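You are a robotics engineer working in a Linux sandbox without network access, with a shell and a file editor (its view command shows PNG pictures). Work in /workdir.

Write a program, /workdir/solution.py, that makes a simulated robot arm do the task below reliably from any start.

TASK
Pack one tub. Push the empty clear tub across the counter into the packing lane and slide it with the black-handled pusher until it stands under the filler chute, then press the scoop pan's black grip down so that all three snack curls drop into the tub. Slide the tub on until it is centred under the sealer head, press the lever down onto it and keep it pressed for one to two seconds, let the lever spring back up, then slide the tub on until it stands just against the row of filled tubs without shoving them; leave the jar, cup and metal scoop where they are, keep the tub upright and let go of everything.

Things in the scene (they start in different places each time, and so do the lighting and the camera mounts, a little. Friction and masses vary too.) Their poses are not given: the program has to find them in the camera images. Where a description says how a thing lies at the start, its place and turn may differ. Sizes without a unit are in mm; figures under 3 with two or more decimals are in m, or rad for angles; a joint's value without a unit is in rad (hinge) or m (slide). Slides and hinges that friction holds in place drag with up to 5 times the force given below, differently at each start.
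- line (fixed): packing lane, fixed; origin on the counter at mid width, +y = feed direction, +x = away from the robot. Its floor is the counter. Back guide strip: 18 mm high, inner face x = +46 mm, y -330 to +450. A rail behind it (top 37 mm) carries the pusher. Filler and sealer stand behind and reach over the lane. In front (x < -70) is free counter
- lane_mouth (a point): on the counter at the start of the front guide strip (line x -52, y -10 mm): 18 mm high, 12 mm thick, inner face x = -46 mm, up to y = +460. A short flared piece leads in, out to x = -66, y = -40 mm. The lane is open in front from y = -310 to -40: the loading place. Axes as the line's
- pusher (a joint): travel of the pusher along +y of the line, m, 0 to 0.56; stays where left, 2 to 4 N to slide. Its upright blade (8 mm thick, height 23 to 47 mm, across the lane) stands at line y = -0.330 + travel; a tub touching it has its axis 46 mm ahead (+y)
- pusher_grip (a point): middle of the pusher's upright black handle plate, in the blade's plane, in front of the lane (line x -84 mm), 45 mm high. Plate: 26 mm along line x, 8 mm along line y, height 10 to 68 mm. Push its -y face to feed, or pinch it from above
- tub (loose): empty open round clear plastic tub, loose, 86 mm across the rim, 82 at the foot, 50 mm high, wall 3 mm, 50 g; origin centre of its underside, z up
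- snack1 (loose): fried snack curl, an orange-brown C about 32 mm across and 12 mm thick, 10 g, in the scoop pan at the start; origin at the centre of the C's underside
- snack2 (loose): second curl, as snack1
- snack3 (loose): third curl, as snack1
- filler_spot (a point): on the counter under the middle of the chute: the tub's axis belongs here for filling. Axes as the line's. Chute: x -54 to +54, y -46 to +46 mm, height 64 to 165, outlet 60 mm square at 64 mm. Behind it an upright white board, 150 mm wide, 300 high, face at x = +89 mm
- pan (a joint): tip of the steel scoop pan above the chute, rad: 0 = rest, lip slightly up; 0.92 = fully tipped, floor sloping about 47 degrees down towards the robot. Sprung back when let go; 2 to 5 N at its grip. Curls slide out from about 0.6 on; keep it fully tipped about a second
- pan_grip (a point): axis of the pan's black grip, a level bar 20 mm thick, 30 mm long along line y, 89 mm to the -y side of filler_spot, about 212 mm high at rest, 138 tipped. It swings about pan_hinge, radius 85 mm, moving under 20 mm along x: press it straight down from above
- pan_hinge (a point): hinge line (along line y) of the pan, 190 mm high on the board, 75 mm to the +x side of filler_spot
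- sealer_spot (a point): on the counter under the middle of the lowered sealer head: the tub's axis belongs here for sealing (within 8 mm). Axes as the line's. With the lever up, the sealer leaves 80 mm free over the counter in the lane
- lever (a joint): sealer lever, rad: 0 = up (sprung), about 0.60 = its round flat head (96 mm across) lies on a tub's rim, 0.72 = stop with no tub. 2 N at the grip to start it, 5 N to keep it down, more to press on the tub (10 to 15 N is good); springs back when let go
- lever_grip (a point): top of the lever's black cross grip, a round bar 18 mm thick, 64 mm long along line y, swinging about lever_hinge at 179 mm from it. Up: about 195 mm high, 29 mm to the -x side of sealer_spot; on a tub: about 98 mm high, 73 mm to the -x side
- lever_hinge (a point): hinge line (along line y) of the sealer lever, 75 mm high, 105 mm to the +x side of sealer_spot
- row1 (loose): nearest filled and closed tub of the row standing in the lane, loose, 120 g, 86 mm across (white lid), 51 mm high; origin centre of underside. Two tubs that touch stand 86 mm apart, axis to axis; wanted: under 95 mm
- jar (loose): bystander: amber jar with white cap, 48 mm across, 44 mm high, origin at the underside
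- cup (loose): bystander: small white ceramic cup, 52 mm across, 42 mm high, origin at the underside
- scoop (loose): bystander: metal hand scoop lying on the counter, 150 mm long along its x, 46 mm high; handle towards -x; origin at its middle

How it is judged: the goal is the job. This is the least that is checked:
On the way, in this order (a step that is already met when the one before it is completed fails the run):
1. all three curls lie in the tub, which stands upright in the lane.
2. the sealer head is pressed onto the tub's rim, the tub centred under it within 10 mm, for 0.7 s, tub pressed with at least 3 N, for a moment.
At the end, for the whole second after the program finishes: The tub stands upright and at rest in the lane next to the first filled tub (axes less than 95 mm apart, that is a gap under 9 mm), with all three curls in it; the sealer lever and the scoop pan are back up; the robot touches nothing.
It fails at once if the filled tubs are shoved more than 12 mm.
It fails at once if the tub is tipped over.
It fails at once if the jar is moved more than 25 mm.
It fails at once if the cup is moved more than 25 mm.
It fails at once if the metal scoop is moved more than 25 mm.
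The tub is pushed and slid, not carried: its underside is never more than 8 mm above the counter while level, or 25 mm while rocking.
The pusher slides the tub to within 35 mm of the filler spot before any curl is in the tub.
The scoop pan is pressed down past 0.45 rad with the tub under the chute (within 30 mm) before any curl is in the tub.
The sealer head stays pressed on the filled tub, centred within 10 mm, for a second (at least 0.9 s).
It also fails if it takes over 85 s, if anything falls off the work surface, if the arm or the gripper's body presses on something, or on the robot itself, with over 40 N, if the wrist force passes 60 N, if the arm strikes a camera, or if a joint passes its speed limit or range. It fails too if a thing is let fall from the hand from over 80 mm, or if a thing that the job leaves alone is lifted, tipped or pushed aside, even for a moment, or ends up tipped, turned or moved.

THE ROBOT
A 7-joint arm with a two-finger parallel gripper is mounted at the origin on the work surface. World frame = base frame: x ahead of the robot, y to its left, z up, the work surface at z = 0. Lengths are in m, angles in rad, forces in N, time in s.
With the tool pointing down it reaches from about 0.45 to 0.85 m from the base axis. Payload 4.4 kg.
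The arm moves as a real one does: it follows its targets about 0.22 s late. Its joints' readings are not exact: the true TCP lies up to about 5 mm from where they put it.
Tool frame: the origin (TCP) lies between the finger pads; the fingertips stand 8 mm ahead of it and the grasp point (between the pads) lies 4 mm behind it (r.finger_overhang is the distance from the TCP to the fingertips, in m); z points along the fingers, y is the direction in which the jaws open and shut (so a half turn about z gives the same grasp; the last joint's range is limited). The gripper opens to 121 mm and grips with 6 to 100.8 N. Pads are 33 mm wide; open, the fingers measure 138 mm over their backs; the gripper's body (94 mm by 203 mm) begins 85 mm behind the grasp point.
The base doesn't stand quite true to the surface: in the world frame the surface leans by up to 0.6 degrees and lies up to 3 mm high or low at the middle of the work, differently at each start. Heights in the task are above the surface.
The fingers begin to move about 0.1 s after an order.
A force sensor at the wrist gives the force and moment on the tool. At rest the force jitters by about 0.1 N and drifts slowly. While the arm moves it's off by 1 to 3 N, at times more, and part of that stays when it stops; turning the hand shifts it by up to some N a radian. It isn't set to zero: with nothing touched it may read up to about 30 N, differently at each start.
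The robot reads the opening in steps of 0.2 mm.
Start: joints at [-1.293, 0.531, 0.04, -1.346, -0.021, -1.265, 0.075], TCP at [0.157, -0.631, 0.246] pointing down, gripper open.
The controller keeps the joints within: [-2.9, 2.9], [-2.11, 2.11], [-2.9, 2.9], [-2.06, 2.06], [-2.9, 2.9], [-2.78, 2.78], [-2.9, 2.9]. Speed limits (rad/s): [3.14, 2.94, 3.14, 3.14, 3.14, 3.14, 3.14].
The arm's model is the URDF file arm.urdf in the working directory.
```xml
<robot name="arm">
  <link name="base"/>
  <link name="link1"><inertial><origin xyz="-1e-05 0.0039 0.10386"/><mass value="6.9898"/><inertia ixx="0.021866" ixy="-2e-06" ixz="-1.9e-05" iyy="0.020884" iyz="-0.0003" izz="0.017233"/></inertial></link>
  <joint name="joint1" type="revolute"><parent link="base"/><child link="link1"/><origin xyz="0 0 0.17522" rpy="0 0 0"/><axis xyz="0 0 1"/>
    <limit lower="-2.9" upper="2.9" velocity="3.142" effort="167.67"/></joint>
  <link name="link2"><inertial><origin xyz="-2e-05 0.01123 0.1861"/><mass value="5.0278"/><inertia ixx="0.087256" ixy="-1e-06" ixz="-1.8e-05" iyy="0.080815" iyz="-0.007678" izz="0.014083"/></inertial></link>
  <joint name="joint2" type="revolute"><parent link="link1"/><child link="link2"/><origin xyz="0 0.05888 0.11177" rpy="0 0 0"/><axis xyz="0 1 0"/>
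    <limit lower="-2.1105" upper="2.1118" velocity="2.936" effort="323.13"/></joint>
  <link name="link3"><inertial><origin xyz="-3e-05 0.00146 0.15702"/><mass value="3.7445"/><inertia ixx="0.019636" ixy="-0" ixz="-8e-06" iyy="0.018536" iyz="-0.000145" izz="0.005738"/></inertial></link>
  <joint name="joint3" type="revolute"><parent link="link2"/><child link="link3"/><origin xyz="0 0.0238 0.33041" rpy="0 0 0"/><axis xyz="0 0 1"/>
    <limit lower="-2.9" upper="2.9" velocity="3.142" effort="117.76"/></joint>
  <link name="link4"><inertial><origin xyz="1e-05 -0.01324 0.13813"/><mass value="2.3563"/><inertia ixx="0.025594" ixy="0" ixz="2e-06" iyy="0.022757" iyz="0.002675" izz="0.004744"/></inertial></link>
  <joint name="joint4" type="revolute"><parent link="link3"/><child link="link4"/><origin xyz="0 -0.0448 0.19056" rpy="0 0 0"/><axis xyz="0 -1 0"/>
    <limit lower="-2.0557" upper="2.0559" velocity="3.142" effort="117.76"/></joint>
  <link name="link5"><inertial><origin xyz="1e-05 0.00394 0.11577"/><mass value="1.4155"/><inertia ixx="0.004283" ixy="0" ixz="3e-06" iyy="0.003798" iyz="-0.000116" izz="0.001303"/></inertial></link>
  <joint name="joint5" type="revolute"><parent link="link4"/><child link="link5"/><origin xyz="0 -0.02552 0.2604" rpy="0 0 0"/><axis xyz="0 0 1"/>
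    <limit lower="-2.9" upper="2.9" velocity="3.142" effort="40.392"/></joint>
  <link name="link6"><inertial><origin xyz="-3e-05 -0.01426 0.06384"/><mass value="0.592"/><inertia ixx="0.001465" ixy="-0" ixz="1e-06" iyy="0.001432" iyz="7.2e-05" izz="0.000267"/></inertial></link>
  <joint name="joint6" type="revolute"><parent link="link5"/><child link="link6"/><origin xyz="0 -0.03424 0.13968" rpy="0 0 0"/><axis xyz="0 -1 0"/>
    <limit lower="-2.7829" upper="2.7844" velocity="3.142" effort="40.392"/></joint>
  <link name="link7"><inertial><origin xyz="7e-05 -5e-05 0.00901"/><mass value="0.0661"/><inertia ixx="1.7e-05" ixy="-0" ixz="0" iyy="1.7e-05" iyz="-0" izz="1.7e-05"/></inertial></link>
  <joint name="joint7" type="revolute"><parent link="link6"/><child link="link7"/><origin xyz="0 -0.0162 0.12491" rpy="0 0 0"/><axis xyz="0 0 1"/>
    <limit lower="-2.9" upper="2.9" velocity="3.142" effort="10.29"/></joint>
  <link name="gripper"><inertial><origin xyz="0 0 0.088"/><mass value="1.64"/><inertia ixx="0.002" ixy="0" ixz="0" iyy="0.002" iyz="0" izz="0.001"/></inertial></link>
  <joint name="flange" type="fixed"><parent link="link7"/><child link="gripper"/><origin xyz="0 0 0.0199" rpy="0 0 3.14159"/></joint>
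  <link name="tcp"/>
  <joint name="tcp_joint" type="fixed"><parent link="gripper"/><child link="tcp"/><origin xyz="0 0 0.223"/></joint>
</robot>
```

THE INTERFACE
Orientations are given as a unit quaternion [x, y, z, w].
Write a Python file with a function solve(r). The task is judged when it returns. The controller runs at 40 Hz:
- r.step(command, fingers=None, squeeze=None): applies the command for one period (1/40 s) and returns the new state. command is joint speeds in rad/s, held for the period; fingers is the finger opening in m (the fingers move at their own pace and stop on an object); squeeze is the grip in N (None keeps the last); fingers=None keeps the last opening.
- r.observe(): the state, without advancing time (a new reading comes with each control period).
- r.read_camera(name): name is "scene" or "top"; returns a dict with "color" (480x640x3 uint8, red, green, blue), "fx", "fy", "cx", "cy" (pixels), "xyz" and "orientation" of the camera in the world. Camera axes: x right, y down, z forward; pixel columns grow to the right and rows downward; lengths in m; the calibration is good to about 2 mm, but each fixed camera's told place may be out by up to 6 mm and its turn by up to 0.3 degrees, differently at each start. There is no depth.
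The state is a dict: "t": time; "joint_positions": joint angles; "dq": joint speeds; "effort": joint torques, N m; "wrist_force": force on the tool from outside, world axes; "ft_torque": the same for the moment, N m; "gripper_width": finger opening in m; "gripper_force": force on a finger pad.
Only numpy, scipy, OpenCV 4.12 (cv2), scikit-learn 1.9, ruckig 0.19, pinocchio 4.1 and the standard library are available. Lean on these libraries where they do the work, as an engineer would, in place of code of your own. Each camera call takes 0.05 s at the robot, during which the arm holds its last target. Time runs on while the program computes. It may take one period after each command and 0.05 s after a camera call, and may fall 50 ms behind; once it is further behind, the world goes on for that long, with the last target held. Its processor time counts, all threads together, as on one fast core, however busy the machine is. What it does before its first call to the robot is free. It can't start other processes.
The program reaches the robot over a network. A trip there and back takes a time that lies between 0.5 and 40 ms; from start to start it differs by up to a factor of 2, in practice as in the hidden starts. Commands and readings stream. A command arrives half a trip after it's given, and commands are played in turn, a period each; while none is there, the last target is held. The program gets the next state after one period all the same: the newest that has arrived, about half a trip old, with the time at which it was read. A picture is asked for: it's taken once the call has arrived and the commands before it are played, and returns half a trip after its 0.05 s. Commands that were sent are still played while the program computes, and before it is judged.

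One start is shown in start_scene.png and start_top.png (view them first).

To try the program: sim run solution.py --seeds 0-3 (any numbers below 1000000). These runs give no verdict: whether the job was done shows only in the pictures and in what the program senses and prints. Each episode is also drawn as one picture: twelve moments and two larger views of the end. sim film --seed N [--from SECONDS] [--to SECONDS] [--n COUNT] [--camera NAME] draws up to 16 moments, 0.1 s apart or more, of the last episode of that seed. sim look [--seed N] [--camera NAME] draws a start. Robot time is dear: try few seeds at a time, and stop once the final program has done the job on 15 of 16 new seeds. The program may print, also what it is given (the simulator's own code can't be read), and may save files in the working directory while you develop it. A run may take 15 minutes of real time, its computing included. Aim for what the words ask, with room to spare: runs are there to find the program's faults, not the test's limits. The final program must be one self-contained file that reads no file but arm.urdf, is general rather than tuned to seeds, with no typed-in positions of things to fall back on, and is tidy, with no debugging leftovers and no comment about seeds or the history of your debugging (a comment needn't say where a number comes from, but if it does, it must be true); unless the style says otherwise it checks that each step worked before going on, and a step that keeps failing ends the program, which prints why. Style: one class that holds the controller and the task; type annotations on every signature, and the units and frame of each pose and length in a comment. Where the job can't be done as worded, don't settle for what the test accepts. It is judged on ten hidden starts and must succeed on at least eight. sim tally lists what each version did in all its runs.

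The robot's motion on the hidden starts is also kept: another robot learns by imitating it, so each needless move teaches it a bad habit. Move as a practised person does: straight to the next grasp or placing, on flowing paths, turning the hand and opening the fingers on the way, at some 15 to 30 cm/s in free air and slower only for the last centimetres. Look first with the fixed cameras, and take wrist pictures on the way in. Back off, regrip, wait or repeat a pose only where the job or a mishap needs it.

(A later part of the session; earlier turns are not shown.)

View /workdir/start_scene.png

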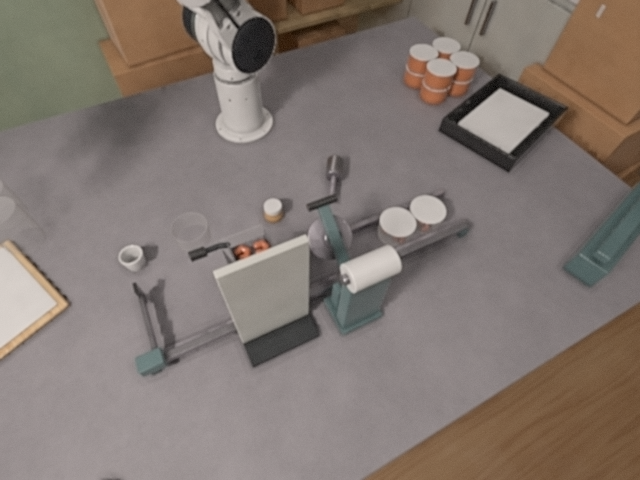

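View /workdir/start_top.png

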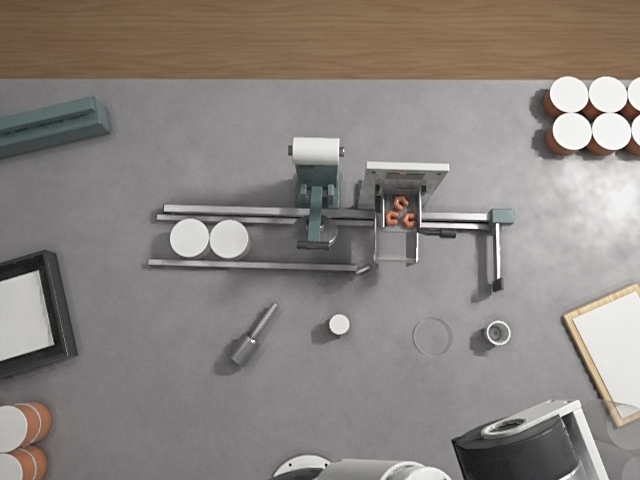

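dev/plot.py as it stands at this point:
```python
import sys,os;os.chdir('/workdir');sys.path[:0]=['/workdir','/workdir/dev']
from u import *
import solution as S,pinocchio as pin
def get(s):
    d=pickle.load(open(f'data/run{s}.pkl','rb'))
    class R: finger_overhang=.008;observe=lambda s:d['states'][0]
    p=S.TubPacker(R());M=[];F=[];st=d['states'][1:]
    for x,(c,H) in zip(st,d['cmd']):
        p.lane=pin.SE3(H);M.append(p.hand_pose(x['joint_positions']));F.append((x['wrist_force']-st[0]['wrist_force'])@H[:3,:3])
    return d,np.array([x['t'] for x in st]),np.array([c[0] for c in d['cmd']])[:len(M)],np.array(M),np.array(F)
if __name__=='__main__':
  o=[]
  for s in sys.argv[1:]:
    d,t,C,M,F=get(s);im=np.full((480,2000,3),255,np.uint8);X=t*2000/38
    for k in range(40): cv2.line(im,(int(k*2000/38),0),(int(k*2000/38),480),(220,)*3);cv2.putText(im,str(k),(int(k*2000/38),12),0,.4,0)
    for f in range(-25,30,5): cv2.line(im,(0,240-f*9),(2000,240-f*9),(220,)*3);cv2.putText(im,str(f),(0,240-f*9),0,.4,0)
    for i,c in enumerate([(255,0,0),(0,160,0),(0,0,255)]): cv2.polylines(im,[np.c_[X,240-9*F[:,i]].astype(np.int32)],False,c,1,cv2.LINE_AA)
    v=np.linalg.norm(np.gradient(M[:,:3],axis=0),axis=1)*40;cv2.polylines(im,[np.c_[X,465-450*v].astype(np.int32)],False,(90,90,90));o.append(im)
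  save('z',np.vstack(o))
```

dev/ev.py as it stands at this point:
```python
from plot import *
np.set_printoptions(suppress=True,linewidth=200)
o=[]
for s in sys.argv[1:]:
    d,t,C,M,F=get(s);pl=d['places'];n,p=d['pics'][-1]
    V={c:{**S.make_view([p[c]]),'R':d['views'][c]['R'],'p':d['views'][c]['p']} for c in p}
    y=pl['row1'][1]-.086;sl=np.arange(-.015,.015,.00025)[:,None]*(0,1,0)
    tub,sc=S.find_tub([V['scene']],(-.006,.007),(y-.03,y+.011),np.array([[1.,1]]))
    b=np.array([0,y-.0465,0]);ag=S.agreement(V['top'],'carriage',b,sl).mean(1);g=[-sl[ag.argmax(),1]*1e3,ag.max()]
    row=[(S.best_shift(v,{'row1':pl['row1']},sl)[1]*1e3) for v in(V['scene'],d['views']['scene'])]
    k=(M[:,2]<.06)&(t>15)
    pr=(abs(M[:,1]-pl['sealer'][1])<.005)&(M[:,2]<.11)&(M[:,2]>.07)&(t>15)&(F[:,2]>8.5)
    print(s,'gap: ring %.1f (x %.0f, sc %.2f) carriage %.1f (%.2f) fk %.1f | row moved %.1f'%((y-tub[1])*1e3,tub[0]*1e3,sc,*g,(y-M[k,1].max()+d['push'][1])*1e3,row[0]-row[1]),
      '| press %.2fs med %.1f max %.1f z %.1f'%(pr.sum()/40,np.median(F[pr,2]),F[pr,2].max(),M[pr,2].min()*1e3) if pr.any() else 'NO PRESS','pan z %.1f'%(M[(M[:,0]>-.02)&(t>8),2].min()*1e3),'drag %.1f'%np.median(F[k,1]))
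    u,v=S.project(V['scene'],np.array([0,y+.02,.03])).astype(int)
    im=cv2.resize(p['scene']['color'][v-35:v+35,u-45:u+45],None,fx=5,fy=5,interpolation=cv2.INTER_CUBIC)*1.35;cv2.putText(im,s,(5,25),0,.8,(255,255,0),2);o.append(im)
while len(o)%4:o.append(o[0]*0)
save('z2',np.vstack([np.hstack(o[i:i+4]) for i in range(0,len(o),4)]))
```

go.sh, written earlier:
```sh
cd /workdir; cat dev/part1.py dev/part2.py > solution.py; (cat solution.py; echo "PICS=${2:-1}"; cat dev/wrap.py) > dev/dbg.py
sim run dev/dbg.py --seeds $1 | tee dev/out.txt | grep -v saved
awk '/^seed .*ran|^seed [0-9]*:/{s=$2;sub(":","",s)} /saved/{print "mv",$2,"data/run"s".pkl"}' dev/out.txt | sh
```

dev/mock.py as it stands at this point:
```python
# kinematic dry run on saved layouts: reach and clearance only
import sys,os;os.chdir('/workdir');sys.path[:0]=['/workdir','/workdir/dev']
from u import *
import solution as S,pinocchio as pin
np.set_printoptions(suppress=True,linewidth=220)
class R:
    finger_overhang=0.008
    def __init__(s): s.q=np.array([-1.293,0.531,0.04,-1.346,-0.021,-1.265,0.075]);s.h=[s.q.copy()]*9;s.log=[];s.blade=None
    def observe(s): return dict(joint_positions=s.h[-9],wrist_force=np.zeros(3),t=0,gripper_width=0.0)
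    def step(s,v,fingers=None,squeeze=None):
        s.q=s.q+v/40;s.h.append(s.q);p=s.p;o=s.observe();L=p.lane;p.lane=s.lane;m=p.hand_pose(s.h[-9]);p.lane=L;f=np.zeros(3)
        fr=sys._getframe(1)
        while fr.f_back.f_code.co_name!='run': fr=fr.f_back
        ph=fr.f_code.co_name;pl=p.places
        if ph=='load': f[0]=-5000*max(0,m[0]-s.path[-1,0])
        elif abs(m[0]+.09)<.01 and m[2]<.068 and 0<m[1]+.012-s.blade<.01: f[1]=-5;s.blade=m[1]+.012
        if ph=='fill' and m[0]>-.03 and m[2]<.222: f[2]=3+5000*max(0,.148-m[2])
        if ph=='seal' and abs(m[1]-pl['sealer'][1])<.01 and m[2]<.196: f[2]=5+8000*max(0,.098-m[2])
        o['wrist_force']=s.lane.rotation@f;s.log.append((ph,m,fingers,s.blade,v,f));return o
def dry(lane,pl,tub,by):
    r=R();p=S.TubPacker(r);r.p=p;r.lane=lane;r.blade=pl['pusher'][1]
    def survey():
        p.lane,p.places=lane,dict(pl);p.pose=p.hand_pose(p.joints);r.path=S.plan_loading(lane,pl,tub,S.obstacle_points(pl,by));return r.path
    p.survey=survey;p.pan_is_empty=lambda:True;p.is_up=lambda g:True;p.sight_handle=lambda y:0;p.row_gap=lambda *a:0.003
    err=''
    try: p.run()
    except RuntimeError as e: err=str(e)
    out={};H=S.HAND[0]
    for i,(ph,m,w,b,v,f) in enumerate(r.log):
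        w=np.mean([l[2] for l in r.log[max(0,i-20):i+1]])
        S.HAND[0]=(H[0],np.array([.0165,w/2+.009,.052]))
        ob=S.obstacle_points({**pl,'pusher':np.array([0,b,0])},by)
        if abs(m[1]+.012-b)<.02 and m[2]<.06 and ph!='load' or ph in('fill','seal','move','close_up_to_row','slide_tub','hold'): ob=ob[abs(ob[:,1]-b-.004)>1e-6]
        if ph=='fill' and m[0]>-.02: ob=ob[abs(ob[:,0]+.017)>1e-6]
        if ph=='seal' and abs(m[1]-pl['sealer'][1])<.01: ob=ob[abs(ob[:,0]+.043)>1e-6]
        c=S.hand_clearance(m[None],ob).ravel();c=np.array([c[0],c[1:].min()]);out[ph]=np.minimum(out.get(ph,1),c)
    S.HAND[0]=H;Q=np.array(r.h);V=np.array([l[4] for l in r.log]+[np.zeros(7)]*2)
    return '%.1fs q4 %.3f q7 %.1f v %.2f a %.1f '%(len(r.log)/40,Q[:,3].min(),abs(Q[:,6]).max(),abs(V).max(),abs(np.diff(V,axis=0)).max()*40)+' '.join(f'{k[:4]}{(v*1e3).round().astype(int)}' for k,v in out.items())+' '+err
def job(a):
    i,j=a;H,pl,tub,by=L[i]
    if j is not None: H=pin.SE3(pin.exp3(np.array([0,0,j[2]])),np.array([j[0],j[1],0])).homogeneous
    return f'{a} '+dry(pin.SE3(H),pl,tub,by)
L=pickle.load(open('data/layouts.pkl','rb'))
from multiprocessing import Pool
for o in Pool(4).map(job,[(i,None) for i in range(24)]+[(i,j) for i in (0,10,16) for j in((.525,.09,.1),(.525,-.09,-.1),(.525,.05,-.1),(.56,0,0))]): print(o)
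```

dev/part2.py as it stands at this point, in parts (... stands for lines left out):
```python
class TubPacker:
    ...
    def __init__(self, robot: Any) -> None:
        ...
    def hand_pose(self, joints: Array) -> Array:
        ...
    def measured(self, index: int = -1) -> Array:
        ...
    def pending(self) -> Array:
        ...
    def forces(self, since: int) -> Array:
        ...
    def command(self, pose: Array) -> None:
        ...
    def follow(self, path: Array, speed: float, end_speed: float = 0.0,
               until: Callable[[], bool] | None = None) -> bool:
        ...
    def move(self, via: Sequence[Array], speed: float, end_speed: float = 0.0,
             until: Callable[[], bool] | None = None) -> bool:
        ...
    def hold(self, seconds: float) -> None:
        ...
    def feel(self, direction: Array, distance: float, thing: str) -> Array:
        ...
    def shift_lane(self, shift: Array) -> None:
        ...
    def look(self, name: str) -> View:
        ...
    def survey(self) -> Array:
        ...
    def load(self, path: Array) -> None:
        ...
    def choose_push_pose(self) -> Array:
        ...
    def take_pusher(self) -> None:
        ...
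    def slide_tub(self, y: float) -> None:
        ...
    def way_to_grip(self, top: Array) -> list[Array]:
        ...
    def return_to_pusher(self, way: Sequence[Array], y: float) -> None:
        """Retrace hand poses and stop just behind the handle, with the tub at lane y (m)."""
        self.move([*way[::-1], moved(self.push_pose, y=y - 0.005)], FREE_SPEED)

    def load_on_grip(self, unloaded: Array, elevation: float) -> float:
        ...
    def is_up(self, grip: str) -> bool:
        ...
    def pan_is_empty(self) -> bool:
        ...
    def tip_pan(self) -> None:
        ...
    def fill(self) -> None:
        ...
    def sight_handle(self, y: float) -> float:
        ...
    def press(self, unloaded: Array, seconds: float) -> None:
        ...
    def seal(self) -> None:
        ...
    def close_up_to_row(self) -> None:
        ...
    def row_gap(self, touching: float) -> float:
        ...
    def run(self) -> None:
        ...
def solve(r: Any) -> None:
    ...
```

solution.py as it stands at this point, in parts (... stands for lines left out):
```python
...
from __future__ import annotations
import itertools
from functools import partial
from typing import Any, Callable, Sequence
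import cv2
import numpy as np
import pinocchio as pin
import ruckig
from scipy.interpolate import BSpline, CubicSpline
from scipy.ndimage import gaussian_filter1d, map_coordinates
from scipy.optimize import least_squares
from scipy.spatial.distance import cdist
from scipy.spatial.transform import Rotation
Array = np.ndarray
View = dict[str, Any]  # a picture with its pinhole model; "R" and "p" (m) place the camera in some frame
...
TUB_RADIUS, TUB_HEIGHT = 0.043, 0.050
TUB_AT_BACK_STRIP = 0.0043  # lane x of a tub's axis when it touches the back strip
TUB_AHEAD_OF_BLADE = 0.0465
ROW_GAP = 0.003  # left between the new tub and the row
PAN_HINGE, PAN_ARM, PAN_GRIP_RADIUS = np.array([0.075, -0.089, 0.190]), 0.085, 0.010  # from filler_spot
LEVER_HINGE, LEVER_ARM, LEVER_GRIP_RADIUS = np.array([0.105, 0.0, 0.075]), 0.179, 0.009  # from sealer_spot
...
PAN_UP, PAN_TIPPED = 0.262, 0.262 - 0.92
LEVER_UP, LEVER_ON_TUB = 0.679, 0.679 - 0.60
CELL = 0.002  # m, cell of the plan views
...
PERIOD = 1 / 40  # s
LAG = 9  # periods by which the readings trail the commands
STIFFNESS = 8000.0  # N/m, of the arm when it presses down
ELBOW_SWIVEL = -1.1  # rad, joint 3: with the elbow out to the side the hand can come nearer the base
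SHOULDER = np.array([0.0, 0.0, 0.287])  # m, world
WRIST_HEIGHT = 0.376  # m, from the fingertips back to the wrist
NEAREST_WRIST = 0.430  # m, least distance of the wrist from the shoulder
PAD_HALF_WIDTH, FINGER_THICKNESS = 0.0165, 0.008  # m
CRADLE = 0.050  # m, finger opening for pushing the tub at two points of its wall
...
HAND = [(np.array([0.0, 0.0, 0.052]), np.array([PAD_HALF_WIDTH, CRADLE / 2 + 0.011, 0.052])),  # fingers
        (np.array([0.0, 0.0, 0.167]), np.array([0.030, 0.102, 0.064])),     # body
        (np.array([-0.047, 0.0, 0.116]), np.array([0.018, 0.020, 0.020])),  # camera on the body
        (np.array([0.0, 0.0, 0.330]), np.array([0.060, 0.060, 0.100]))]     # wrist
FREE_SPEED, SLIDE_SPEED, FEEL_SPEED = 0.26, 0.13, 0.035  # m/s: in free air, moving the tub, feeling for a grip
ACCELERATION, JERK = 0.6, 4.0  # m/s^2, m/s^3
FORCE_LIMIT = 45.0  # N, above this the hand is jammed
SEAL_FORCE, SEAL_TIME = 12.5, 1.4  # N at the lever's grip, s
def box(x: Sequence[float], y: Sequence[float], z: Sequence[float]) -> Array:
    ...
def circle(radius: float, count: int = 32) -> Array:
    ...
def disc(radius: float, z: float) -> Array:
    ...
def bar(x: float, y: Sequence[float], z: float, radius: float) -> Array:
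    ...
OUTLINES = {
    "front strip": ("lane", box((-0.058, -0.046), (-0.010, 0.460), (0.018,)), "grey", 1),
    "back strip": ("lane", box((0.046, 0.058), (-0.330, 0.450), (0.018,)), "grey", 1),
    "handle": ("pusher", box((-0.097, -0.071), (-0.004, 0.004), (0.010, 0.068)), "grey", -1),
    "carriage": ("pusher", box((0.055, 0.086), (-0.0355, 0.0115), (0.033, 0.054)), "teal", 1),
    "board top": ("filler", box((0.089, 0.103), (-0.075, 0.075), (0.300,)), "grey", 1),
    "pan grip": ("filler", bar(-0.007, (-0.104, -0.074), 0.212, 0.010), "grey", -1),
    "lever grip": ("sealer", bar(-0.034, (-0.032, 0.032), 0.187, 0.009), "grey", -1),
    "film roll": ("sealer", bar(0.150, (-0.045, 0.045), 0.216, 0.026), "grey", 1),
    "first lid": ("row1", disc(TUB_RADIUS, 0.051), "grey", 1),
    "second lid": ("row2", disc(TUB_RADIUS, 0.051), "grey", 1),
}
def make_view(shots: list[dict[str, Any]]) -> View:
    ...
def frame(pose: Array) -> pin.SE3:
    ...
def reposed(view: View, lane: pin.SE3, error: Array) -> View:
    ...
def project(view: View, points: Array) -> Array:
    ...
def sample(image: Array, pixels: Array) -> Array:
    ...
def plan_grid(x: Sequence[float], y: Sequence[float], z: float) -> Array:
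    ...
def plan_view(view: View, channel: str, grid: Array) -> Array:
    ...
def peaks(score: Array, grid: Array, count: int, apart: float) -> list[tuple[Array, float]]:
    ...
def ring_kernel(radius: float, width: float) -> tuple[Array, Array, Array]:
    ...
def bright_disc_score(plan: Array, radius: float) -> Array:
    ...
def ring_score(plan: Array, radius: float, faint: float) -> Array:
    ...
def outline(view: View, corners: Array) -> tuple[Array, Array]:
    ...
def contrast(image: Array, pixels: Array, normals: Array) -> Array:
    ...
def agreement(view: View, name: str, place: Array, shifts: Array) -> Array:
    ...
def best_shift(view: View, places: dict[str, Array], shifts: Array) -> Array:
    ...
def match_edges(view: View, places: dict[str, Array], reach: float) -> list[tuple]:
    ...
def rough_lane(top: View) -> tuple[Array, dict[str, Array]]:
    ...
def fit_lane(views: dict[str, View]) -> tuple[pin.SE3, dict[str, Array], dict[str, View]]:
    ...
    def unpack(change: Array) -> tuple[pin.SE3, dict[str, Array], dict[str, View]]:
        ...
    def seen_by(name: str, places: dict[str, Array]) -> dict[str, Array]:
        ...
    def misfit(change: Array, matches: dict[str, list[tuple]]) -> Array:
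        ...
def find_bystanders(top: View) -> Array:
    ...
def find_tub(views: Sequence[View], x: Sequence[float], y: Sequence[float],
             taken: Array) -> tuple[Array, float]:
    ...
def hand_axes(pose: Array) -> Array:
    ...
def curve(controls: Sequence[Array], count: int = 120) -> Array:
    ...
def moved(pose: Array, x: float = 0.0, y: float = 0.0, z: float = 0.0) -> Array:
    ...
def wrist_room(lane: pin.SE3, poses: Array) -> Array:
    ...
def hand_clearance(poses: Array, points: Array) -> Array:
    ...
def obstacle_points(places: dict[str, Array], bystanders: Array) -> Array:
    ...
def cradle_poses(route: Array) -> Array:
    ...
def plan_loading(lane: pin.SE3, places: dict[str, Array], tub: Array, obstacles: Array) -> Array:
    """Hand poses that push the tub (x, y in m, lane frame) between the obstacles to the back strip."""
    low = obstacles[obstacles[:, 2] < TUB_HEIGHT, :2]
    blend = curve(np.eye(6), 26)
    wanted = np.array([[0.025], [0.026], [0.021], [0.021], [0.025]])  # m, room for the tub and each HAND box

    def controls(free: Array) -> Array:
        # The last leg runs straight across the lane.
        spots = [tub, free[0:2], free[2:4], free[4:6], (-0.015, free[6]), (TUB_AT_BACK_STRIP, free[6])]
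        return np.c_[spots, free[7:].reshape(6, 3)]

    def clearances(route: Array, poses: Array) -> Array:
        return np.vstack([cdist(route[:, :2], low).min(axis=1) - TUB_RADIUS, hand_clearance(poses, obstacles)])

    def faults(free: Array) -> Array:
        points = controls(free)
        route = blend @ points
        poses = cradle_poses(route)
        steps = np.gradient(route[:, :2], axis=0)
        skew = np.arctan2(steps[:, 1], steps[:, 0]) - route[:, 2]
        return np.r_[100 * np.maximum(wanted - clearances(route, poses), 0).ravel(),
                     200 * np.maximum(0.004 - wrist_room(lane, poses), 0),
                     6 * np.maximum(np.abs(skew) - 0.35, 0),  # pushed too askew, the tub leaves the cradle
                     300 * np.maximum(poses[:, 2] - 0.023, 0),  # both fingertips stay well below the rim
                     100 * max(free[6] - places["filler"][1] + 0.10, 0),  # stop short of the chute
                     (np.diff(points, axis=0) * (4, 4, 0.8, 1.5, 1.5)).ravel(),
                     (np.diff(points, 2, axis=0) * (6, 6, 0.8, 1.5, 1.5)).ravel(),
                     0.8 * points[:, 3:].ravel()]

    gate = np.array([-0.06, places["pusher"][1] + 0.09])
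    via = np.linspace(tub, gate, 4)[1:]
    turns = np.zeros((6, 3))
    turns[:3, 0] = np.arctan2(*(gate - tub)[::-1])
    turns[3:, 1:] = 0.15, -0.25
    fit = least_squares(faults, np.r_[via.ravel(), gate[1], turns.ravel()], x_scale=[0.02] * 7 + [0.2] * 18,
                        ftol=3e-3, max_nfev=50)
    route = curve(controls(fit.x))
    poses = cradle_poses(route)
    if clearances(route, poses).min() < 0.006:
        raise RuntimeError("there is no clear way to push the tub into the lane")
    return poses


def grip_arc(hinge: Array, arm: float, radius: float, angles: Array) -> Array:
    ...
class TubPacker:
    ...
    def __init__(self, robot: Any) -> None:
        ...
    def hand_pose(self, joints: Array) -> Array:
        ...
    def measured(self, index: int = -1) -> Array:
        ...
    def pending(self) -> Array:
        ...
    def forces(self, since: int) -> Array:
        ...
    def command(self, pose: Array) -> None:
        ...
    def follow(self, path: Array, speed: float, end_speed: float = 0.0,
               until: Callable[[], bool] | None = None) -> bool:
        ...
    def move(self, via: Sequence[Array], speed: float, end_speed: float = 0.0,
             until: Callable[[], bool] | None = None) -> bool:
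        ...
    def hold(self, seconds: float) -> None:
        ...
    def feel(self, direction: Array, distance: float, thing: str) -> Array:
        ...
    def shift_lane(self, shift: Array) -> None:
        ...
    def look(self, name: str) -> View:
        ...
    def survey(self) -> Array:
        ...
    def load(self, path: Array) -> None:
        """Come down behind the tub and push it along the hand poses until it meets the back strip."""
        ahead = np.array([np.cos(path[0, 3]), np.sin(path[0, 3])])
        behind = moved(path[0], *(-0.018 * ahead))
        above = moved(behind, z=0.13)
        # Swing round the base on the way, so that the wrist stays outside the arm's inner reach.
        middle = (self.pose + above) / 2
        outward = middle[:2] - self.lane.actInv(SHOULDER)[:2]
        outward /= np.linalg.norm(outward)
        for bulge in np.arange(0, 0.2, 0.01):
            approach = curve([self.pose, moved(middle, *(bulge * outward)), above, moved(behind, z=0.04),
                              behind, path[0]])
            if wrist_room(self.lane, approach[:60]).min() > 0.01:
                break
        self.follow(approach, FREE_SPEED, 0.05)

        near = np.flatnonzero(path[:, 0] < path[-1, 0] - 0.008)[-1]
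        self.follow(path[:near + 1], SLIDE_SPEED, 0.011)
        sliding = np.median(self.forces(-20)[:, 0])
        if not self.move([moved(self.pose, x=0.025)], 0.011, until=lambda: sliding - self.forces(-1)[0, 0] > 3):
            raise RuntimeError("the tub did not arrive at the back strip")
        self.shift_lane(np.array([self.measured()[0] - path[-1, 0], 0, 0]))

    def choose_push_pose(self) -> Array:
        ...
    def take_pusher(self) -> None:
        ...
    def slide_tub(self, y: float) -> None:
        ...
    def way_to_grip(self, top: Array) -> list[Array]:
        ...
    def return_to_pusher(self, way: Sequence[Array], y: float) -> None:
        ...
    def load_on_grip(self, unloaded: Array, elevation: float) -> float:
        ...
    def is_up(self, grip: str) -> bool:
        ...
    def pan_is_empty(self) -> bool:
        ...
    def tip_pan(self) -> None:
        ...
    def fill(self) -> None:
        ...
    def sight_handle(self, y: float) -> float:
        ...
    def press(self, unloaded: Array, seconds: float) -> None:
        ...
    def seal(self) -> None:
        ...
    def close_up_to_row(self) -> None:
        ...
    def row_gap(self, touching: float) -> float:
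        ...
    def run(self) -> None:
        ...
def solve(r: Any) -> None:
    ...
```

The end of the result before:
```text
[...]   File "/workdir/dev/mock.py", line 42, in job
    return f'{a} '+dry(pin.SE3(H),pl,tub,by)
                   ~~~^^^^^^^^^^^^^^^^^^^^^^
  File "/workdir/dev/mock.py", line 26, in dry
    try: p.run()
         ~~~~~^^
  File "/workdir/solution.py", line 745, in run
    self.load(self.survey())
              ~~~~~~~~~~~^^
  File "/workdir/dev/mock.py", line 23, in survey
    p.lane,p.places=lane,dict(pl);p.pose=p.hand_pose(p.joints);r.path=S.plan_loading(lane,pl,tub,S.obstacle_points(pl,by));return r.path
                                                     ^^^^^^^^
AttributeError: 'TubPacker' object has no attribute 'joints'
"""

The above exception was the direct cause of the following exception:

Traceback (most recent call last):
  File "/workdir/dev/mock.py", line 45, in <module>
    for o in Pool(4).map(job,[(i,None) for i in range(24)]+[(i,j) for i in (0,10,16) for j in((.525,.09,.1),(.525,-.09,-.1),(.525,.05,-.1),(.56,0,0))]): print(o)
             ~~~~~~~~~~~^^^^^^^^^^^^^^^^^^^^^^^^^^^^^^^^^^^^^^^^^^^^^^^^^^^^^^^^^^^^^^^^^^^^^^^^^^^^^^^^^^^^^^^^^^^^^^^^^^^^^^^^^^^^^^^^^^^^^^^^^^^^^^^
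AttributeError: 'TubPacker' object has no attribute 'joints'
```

```bash
cd /workdir; sed -i 's/p.joints/p.sent[-1]/' dev/mock.py; wc -l dev/part?.py; grep -o "def [a-z_]*" solution.py | sort | uniq -d; export OMP_NUM_THREADS=1 OPENBLAS_NUM_THREADS=1;  python3 dev/mock.py
```

```text
  447 dev/part1.py
  316 dev/part2.py
  763 total
(0, None) 28.2s q4 -1.976 q7 2.4 v 1.46 a 14.5 load[28 20] take[29 19] slid[20 16] fill[20 18] seal[22 16] clos[30 16] move[39 32] hold[50 37] 
(1, None) 29.0s q4 -1.992 q7 1.7 v 1.03 a 18.2 load[28 12] take[29 10] slid[20 20] fill[20 23] seal[29 20] clos[37 20] move[40 37] hold[53 41] 
(2, None) 31.3s q4 -1.970 q7 1.9 v 1.08 a 18.9 load[23 17] take[30 15] slid[20 20] fill[20 23] seal[29 20] clos[16 20] move[16 37] hold[53 41] 
(3, None) 28.9s q4 -1.994 q7 1.8 v 1.08 a 17.1 load[29 13] take[30 11] slid[20 20] fill[20 23] seal[29 20] clos[36 20] move[36 37] hold[53 42] 
(4, None) 28.3s q4 -1.878 q7 2.1 v 1.20 a 17.5 load[28 15] take[29 13] slid[20 20] fill[20 23] seal[29 20] clos[37 20] move[40 38] hold[53 42] 
(5, None) 28.9s q4 -1.993 q7 1.7 v 1.06 a 18.4 load[28 13] take[29 11] slid[20 20] fill[20 23] seal[29 20] clos[16 20] move[16 37] hold[54 40] 
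(6, None) 28.8s q4 -1.993 q7 1.7 v 1.06 a 17.2 load[29 12] take[30 10] slid[20 20] fill[20 23] seal[28 20] clos[33 20] move[32 37] hold[53 41] 
(7, None) 28.7s q4 -1.990 q7 1.7 v 1.04 a 18.3 load[31 11] take[30  9] slid[20 20] fill[20 23] seal[24 20] clos[33 20] move[40 38] hold[53 41] 
(8, None) 28.3s q4 -1.977 q7 2.3 v 1.18 a 14.4 load[28 15] take[29 13] slid[20 16] fill[20 18] seal[28 16] clos[36 16] move[38 32] hold[49 37] 
(9, None) 28.6s q4 -1.904 q7 2.1 v 1.09 a 17.2 load[28 20] take[30 18] slid[20 20] fill[20 22] seal[29 20] clos[18 20] move[18 37] hold[53 41] 
(10, None) 29.0s q4 -1.994 q7 1.7 v 1.04 a 18.2 load[29 12] take[30 10] slid[20 20] fill[20 23] seal[29 20] clos[30 20] move[29 37] hold[53 42] 
(11, None) 31.1s q4 -1.995 q7 1.9 v 1.03 a 17.8 load[23 15] take[30 13] slid[20 20] fill[20 23] seal[24 20] clos[26 20] move[26 38] hold[53 41] 
(12, None) 28.9s q4 -1.994 q7 1.8 v 1.03 a 17.9 load[28 13] take[29 11] slid[20 20] fill[20 23] seal[29 20] clos[40 20] move[40 37] hold[53 41] 
(13, None) 28.7s q4 -1.886 q7 2.3 v 1.18 a 17.7 load[27 20] take[29 20] slid[20 20] fill[20 23] seal[29 20] clos[38 20] move[38 37] hold[53 41] 
(14, None) 28.2s q4 -1.985 q7 2.0 v 1.10 a 13.1 load[28 13] take[29 11] slid[19 12] fill[20 14] seal[28 12] clos[37 12] move[38 27] hold[46 34] 
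(15, None) 28.4s q4 -1.817 q7 2.0 v 1.09 a 18.9 load[28 20] take[29 17] slid[20 20] fill[20 23] seal[28 20] clos[37 20] move[38 38] hold[53 41] 
(16, None) 31.1s q4 -1.951 q7 2.2 v 1.38 a 17.4 load[16 14] take[26 25] slid[20 20] fill[20 23] seal[29 20] clos[17 20] move[16 37] hold[53 41] 
(17, None) 28.3s q4 -1.979 q7 2.3 v 1.46 a 14.7 load[28 14] take[29 12] slid[20 18] fill[20 20] seal[28 18] clos[35 18] move[35 35] hold[52 39] 
(18, None) 31.4s q4 -1.977 q7 1.9 v 1.09 a 18.9 load[20 17] take[30 17] slid[20 20] fill[20 22] seal[29 20] clos[33 20] move[33 37] hold[53 42] 
(19, None) 31.3s q4 -1.995 q7 1.9 v 1.09 a 18.5 load[20 17] take[30 19] slid[20 20] fill[20 23] seal[26 20] clos[34 20] move[35 38] hold[54 41] 
(20, None) 31.7s q4 -2.031 q7 2.0 v 1.22 a 18.0 load[14 14] take[30 23] slid[20 20] fill[20 22] seal[29 20] clos[36 20] move[36 37] hold[53 41] 
(21, None) 31.4s q4 -2.009 q7 1.8 v 1.06 a 18.1 load[24 13] take[30 11] slid[20 20] fill[20 23] seal[29 20] clos[25 20] move[25 38] hold[53 42] 
(22, None) 28.2s q4 -1.953 q7 2.4 v 1.50 a 16.0 load[30 22] take[30 20] slid[20 20] fill[20 23] seal[17 19] clos[20 20] move[40 28] hold[53 40] 
(23, None) 31.2s q4 -2.022 q7 1.8 v 1.06 a 18.1 load[22 16] take[30 14] slid[20 20] fill[20 23] seal[29 20] clos[39 20] move[40 37] hold[53 42] 
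(0, (0.525, 0.09, 0.1)) 28.6s q4 -1.979 q7 2.4 v 1.16 a 14.3 load[28 20] take[29 19] slid[20 15] fill[20 17] seal[22 15] clos[30 15] move[39 31] hold[49 36] 
(0, (0.525, -0.09, -0.1)) 28.1s q4 -1.979 q7 2.4 v 1.58 a 13.7 load[28 20] take[29 19] slid[20 15] fill[20 17] seal[22 15] clos[30 15] move[39 31] hold[49 36] 
(0, (0.525, 0.05, -0.1)) 28.5s q4 -1.978 q7 2.2 v 1.12 a 13.2 load[28 18] take[29 18] slid[20 12] fill[20 13] seal[22 12] clos[28 12] move[38 26] hold[45 32] 
(0, (0.56, 0, 0)) 28.4s q4 -1.953 q7 2.3 v 1.29 a 16.5 load[28 20] take[29 19] slid[20 20] fill[20 23] seal[22 19] clos[30 20] move[40 37] hold[53 41] 
(10, (0.525, 0.09, 0.1)) 29.3s q4 -2.011 q7 1.9 v 1.06 a 14.1 load[28 11] take[30  9] slid[20 15] fill[20 17] seal[28 15] clos[30 15] move[29 31] hold[49 37] 
(10, (0.525, -0.09, -0.1)) 28.7s q4 -1.984 q7 2.0 v 1.11 a 13.5 load[30 12] take[30 10] slid[20 15] fill[20 17] seal[28 15] clos[30 15] move[29 31] hold[49 37] 
(10, (0.525, 0.05, -0.1)) 29.5s q4 -2.012 q7 1.9 v 0.97 a 13.3 load[28 13] take[29 11] slid[19 11] fill[20 13] seal[28 11] clos[30 11] move[30 26] hold[45 33] 
(10, (0.56, 0, 0)) 28.8s q4 -1.995 q7 1.9 v 1.11 a 16.3 load[40 12] take[30 10] slid[20 20] fill[20 23] seal[29 20] clos[30 20] move[29 38] hold[53 42] 
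(16, (0.525, 0.09, 0.1)) 31.4s q4 -2.017 q7 2.1 v 1.25 a 14.1 load[ 8 12] take[28 16] slid[20 15] fill[20 17] seal[28 15] clos[17 15] move[17 31] hold[49 36] 
(16, (0.525, -0.09, -0.1)) 30.9s q4 -1.988 q7 2.3 v 1.38 a 13.4 load[12 14] take[26 20] slid[20 15] fill[20 17] seal[28 15] clos[17 15] move[17 31] hold[49 36] 
(16, (0.525, 0.05, -0.1)) 0.0s q4 -1.346 q7 0.1 v 0.00 a 0.0  there is no clear way to push the tub into the lane
(16, (0.56, 0, 0)) 31.1s q4 -1.954 q7 2.2 v 1.32 a 16.3 load[11 14] take[28 22] slid[20 20] fill[20 23] seal[29 20] clos[16 20] move[16 38] hold[53 41]
```

```bash
cd /workdir; python3 - <<'E'
def rep(a,b):
    global s
    assert a in s,a
    s=s.replace(a,b)
s=open('dev/part1.py').read()
rep("free[7:].reshape(6, 3)]","free[7:].reshape(5, 3)[[0, 1, 2, 3, 4, 4]]]")
rep("# The last leg runs straight across the lane.","# The last leg runs straight across the lane, without turning the hand.")
rep("turns = np.zeros((6, 3))","turns = np.zeros((5, 3))");rep("[0.2] * 18","[0.2] * 15")
open('dev/part1.py','w').write(s)
s=open('dev/part2.py').read()
rep("""        if not self.move([moved(self.pose, x=0.025)], 0.011, until=lambda: sliding - self.forces(-1)[0, 0] > 3):""",
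"""        if not self.move([path[-1], path[-1], moved(path[-1], x=0.018)], 0.011,
                         until=lambda: sliding - self.forces(-1)[0, 0] > 3):""")
open('dev/part2.py','w').write(s)
s=open('dev/mock.py').read()
rep("    return '%.1fs q4","    A=abs(np.diff(V,axis=0)).max(1)*40;err+=str([(r.log[i][0][:4],(r.log[min(i+8,len(r.log)-1)][1][[0,2]]*1e3).astype(int).tolist(),int(A[i])) for i in range(1,len(A)-2) if A[i]>8 and A[i]>=A[i-1:i+2].max()])\n    return '%.1fs q4")
open('dev/mock.py','w').write(s)
E
cat dev/part1.py dev/part2.py > solution.py;export OMP_NUM_THREADS=1 OPENBLAS_NUM_THREADS=1;  python3 dev/mock.py | sed -n '1,4p;17p;21,22p;33,36p'
```

```text
(0, None) 28.2s q4 -1.976 q7 2.4 v 1.48 a 14.5 load[28 20] take[28 18] slid[20 16] fill[20 18] seal[22 16] clos[30 16] move[39 32] hold[50 37] [('fill', [-6, 248], 14), ('seal', [-27, 198], 8), ('seal', [-28, 217], 12)]
(1, None) 29.1s q4 -1.990 q7 1.8 v 1.03 a 18.3 load[27 20] take[28 18] slid[20 20] fill[20 23] seal[29 20] clos[37 20] move[40 37] hold[53 41] [('fill', [-6, 248], 18), ('seal', [-27, 198], 9), ('seal', [-28, 217], 14)]
(2, None) 31.2s q4 -1.970 q7 1.9 v 1.08 a 18.9 load[23 18] take[30 18] slid[20 20] fill[20 23] seal[29 20] clos[16 20] move[16 37] hold[53 41] [('fill', [-6, 248], 18), ('seal', [-27, 198], 9), ('seal', [-28, 217], 16)]
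(3, None) 29.0s q4 -1.995 q7 1.8 v 1.08 a 17.1 load[27 20] take[28 18] slid[20 20] fill[20 23] seal[29 20] clos[36 20] move[35 38] hold[53 42] [('fill', [-6, 248], 17), ('seal', [-27, 198], 9), ('seal', [-29, 217], 14)]
(16, None) 31.0s q4 -1.954 q7 2.2 v 1.36 a 17.4 load[15 14] take[27 26] slid[20 20] fill[20 23] seal[29 20] clos[17 20] move[16 37] hold[53 41] [('fill', [-6, 248], 17), ('seal', [-27, 198], 9), ('seal', [-29, 217], 14)]
(20, None) 31.6s q4 -1.991 q7 1.9 v 1.13 a 18.0 load[15 16] take[28 19] slid[20 20] fill[20 23] seal[29 20] clos[35 20] move[35 37] hold[53 41] [('fill', [-6, 248], 18), ('seal', [-27, 198], 9), ('seal', [-29, 217], 16)]
(21, None) 31.4s q4 -2.019 q7 1.8 v 1.06 a 18.1 load[24 19] take[30 17] slid[20 20] fill[20 23] seal[29 20] clos[25 20] move[25 38] hold[53 42] [('fill', [-6, 248], 18), ('seal', [-27, 198], 8), ('seal', [-29, 217], 17)]
(16, (0.525, 0.09, 0.1)) 0.0s q4 -1.346 q7 0.1 v 0.00 a 0.0  there is no clear way to push the tub into the lane[]
(16, (0.525, -0.09, -0.1)) 30.9s q4 -1.987 q7 2.3 v 1.45 a 13.4 load[12 14] take[27 26] slid[20 15] fill[20 17] seal[28 15] clos[17 15] move[17 31] hold[49 36] [('fill', [-6, 247], 13), ('seal', [-27, 198], 8), ('seal', [-28, 217], 11)]
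(16, (0.525, 0.05, -0.1)) 0.0s q4 -1.346 q7 0.1 v 0.00 a 0.0  there is no clear way to push the tub into the lane[]
(16, (0.56, 0, 0)) 31.1s q4 -1.954 q7 2.2 v 1.27 a 16.3 load[11 14] take[27 22] slid[20 20] fill[20 23] seal[29 20] clos[17 20] move[16 37] hold[53 41] [('fill', [-6, 248], 16), ('seal', [-27, 198], 8), ('seal', [-28, 217], 14)]
```

```bash
cd /workdir; sed -i 's/moved(self.push_pose, y=y - 0.005)\], FREE_SPEED)/moved(self.push_pose, y=y - 0.005)], 0.20)/' dev/part2.py; sh dev/go.sh 14-17 0;export OMP_NUM_THREADS=1; python3 dev/plot.py 14 15 16 17; python3 dev/ev.py 14 15 16 17
```

View /workdir/pics/z.png

View /workdir/pics/z2.png

```text
seed 14: ran (32.58 s, 0.57 s of it while the program computed)
  peaks (forces smoothed over 0.04 s; joint_speed as a share of its limit): {'wrist_N': 24.04, 'joint_speed': 0.33}
  printed:
    shift [2.3 0.  0. ]
    shift [0.  0.  0.9]
    DBG orange 0 581
    DBG handle 0.0015 0.37
    DBG up lever grip 0.84 0.75
    DBG gap 0.006 0.38
    push [-90.  -62.3  54.    0.  140.  -90. ] {'lane': 0.0, 'pusher': -310.2, 'filler': -98.0, 'sealer': 82.5, 'row1': 276.1, 'row2': 364.0} t0 0.9167
seed 15: ran (32.21 s, 0.4 s of it while the program computed)
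  peaks (forces smoothed over 0.04 s; joint_speed as a share of its limit): {'wrist_N': 23.11, 'joint_speed': 0.31}
  printed:
    shift [0.2 0.  0. ]
    shift [ 0.   0.  -2.7]
    DBG orange 0 521
    DBG handle 0.002 0.38
    DBG up lever grip 0.82 0.71
    DBG gap 0.004 0.47
    push [ -90.   -59.3   54.     0.   140.  -160. ] {'lane': 0.0, 'pusher': -324.3, 'filler': -89.5, 'sealer': 65.3, 'row1': 283.8, 'row2': 372.5} t0 0.7417
seed 16: ran (35.5 s, 0.44 s of it while the program computed)
  peaks (forces smoothed over 0.04 s; joint_speed as a share of its limit): {'wrist_N': 21.26, 'joint_speed': 0.36}
  printed:
    shift [1.6 0.  0. ]
    shift [0.  0.  3.7]
    DBG orange 0 494
    DBG handle 0.0005 0.62
    DBG up lever grip 0.87 0.86
    DBG gap -0.0 0.41
    push [ -90.   -57.8   54.     0.   140.  -160. ] {'lane': 0.0, 'pusher': -310.1, 'filler': -112.6, 'sealer': 65.2, 'row1': 286.8, 'row2': 374.6} t0 0.7833
seed 17: ran (31.4 s, 0.45 s of it while the program computed)
  peaks (forces smoothed over 0.04 s; joint_speed as a share of its limit): {'wrist_N': 23.63, 'joint_speed': 0.47}
  printed:
    shift [-0.1  0.   0. ]
    shift [ 0.   0.  -0.7]
    DBG orange 0 514
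    DBG handle -0.0005 0.54
    DBG up lever grip 0.55 0.82
    DBG gap 0.002 0.46
    push [ -90.   -58.2   54.     0.   140.  -140. ] {'lane': 0.0, 'pusher': -319.0, 'filler': -105.5, 'sealer': 66.7, 'row1': 298.9, 'row2': 387.2} t0 0.7833
seed 14 drawn, picture: /workdir/pics/film_35_14.png
seed 15 drawn, picture: /workdir/pics/film_35_15.png
seed 16 drawn, picture: /workdir/pics/film_35_16.png
seed 17 drawn, picture: /workdir/pics/film_35_17.png
4 run
14 gap: ring 6.0 (x 0, sc 0.33) carriage -1.5 (0.07) fk 3.2 | row moved 0.5 | press 1.50s med 11.9 max 21.7 z 95.8 pan z 146.9 drag -6.2
15 gap: ring 2.0 (x 6, sc 0.50) carriage 3.0 (0.35) fk 3.2 | row moved 0.3 | press 1.48s med 15.8 max 16.8 z 99.0 pan z 147.5 drag -8.3
16 gap: ring 6.0 (x 6, sc 0.35) carriage 0.2 (0.41) fk 3.1 | row moved 0.0 | press 1.48s med 15.7 max 18.4 z 95.9 pan z 147.1 drag -9.8
17 gap: ring -0.0 (x -4, sc 0.41) carriage -1.8 (0.42) fk 2.8 | row moved 0.0 | press 1.45s med 14.2 max 19.7 z 98.7 pan z 147.0 drag -3.7
```

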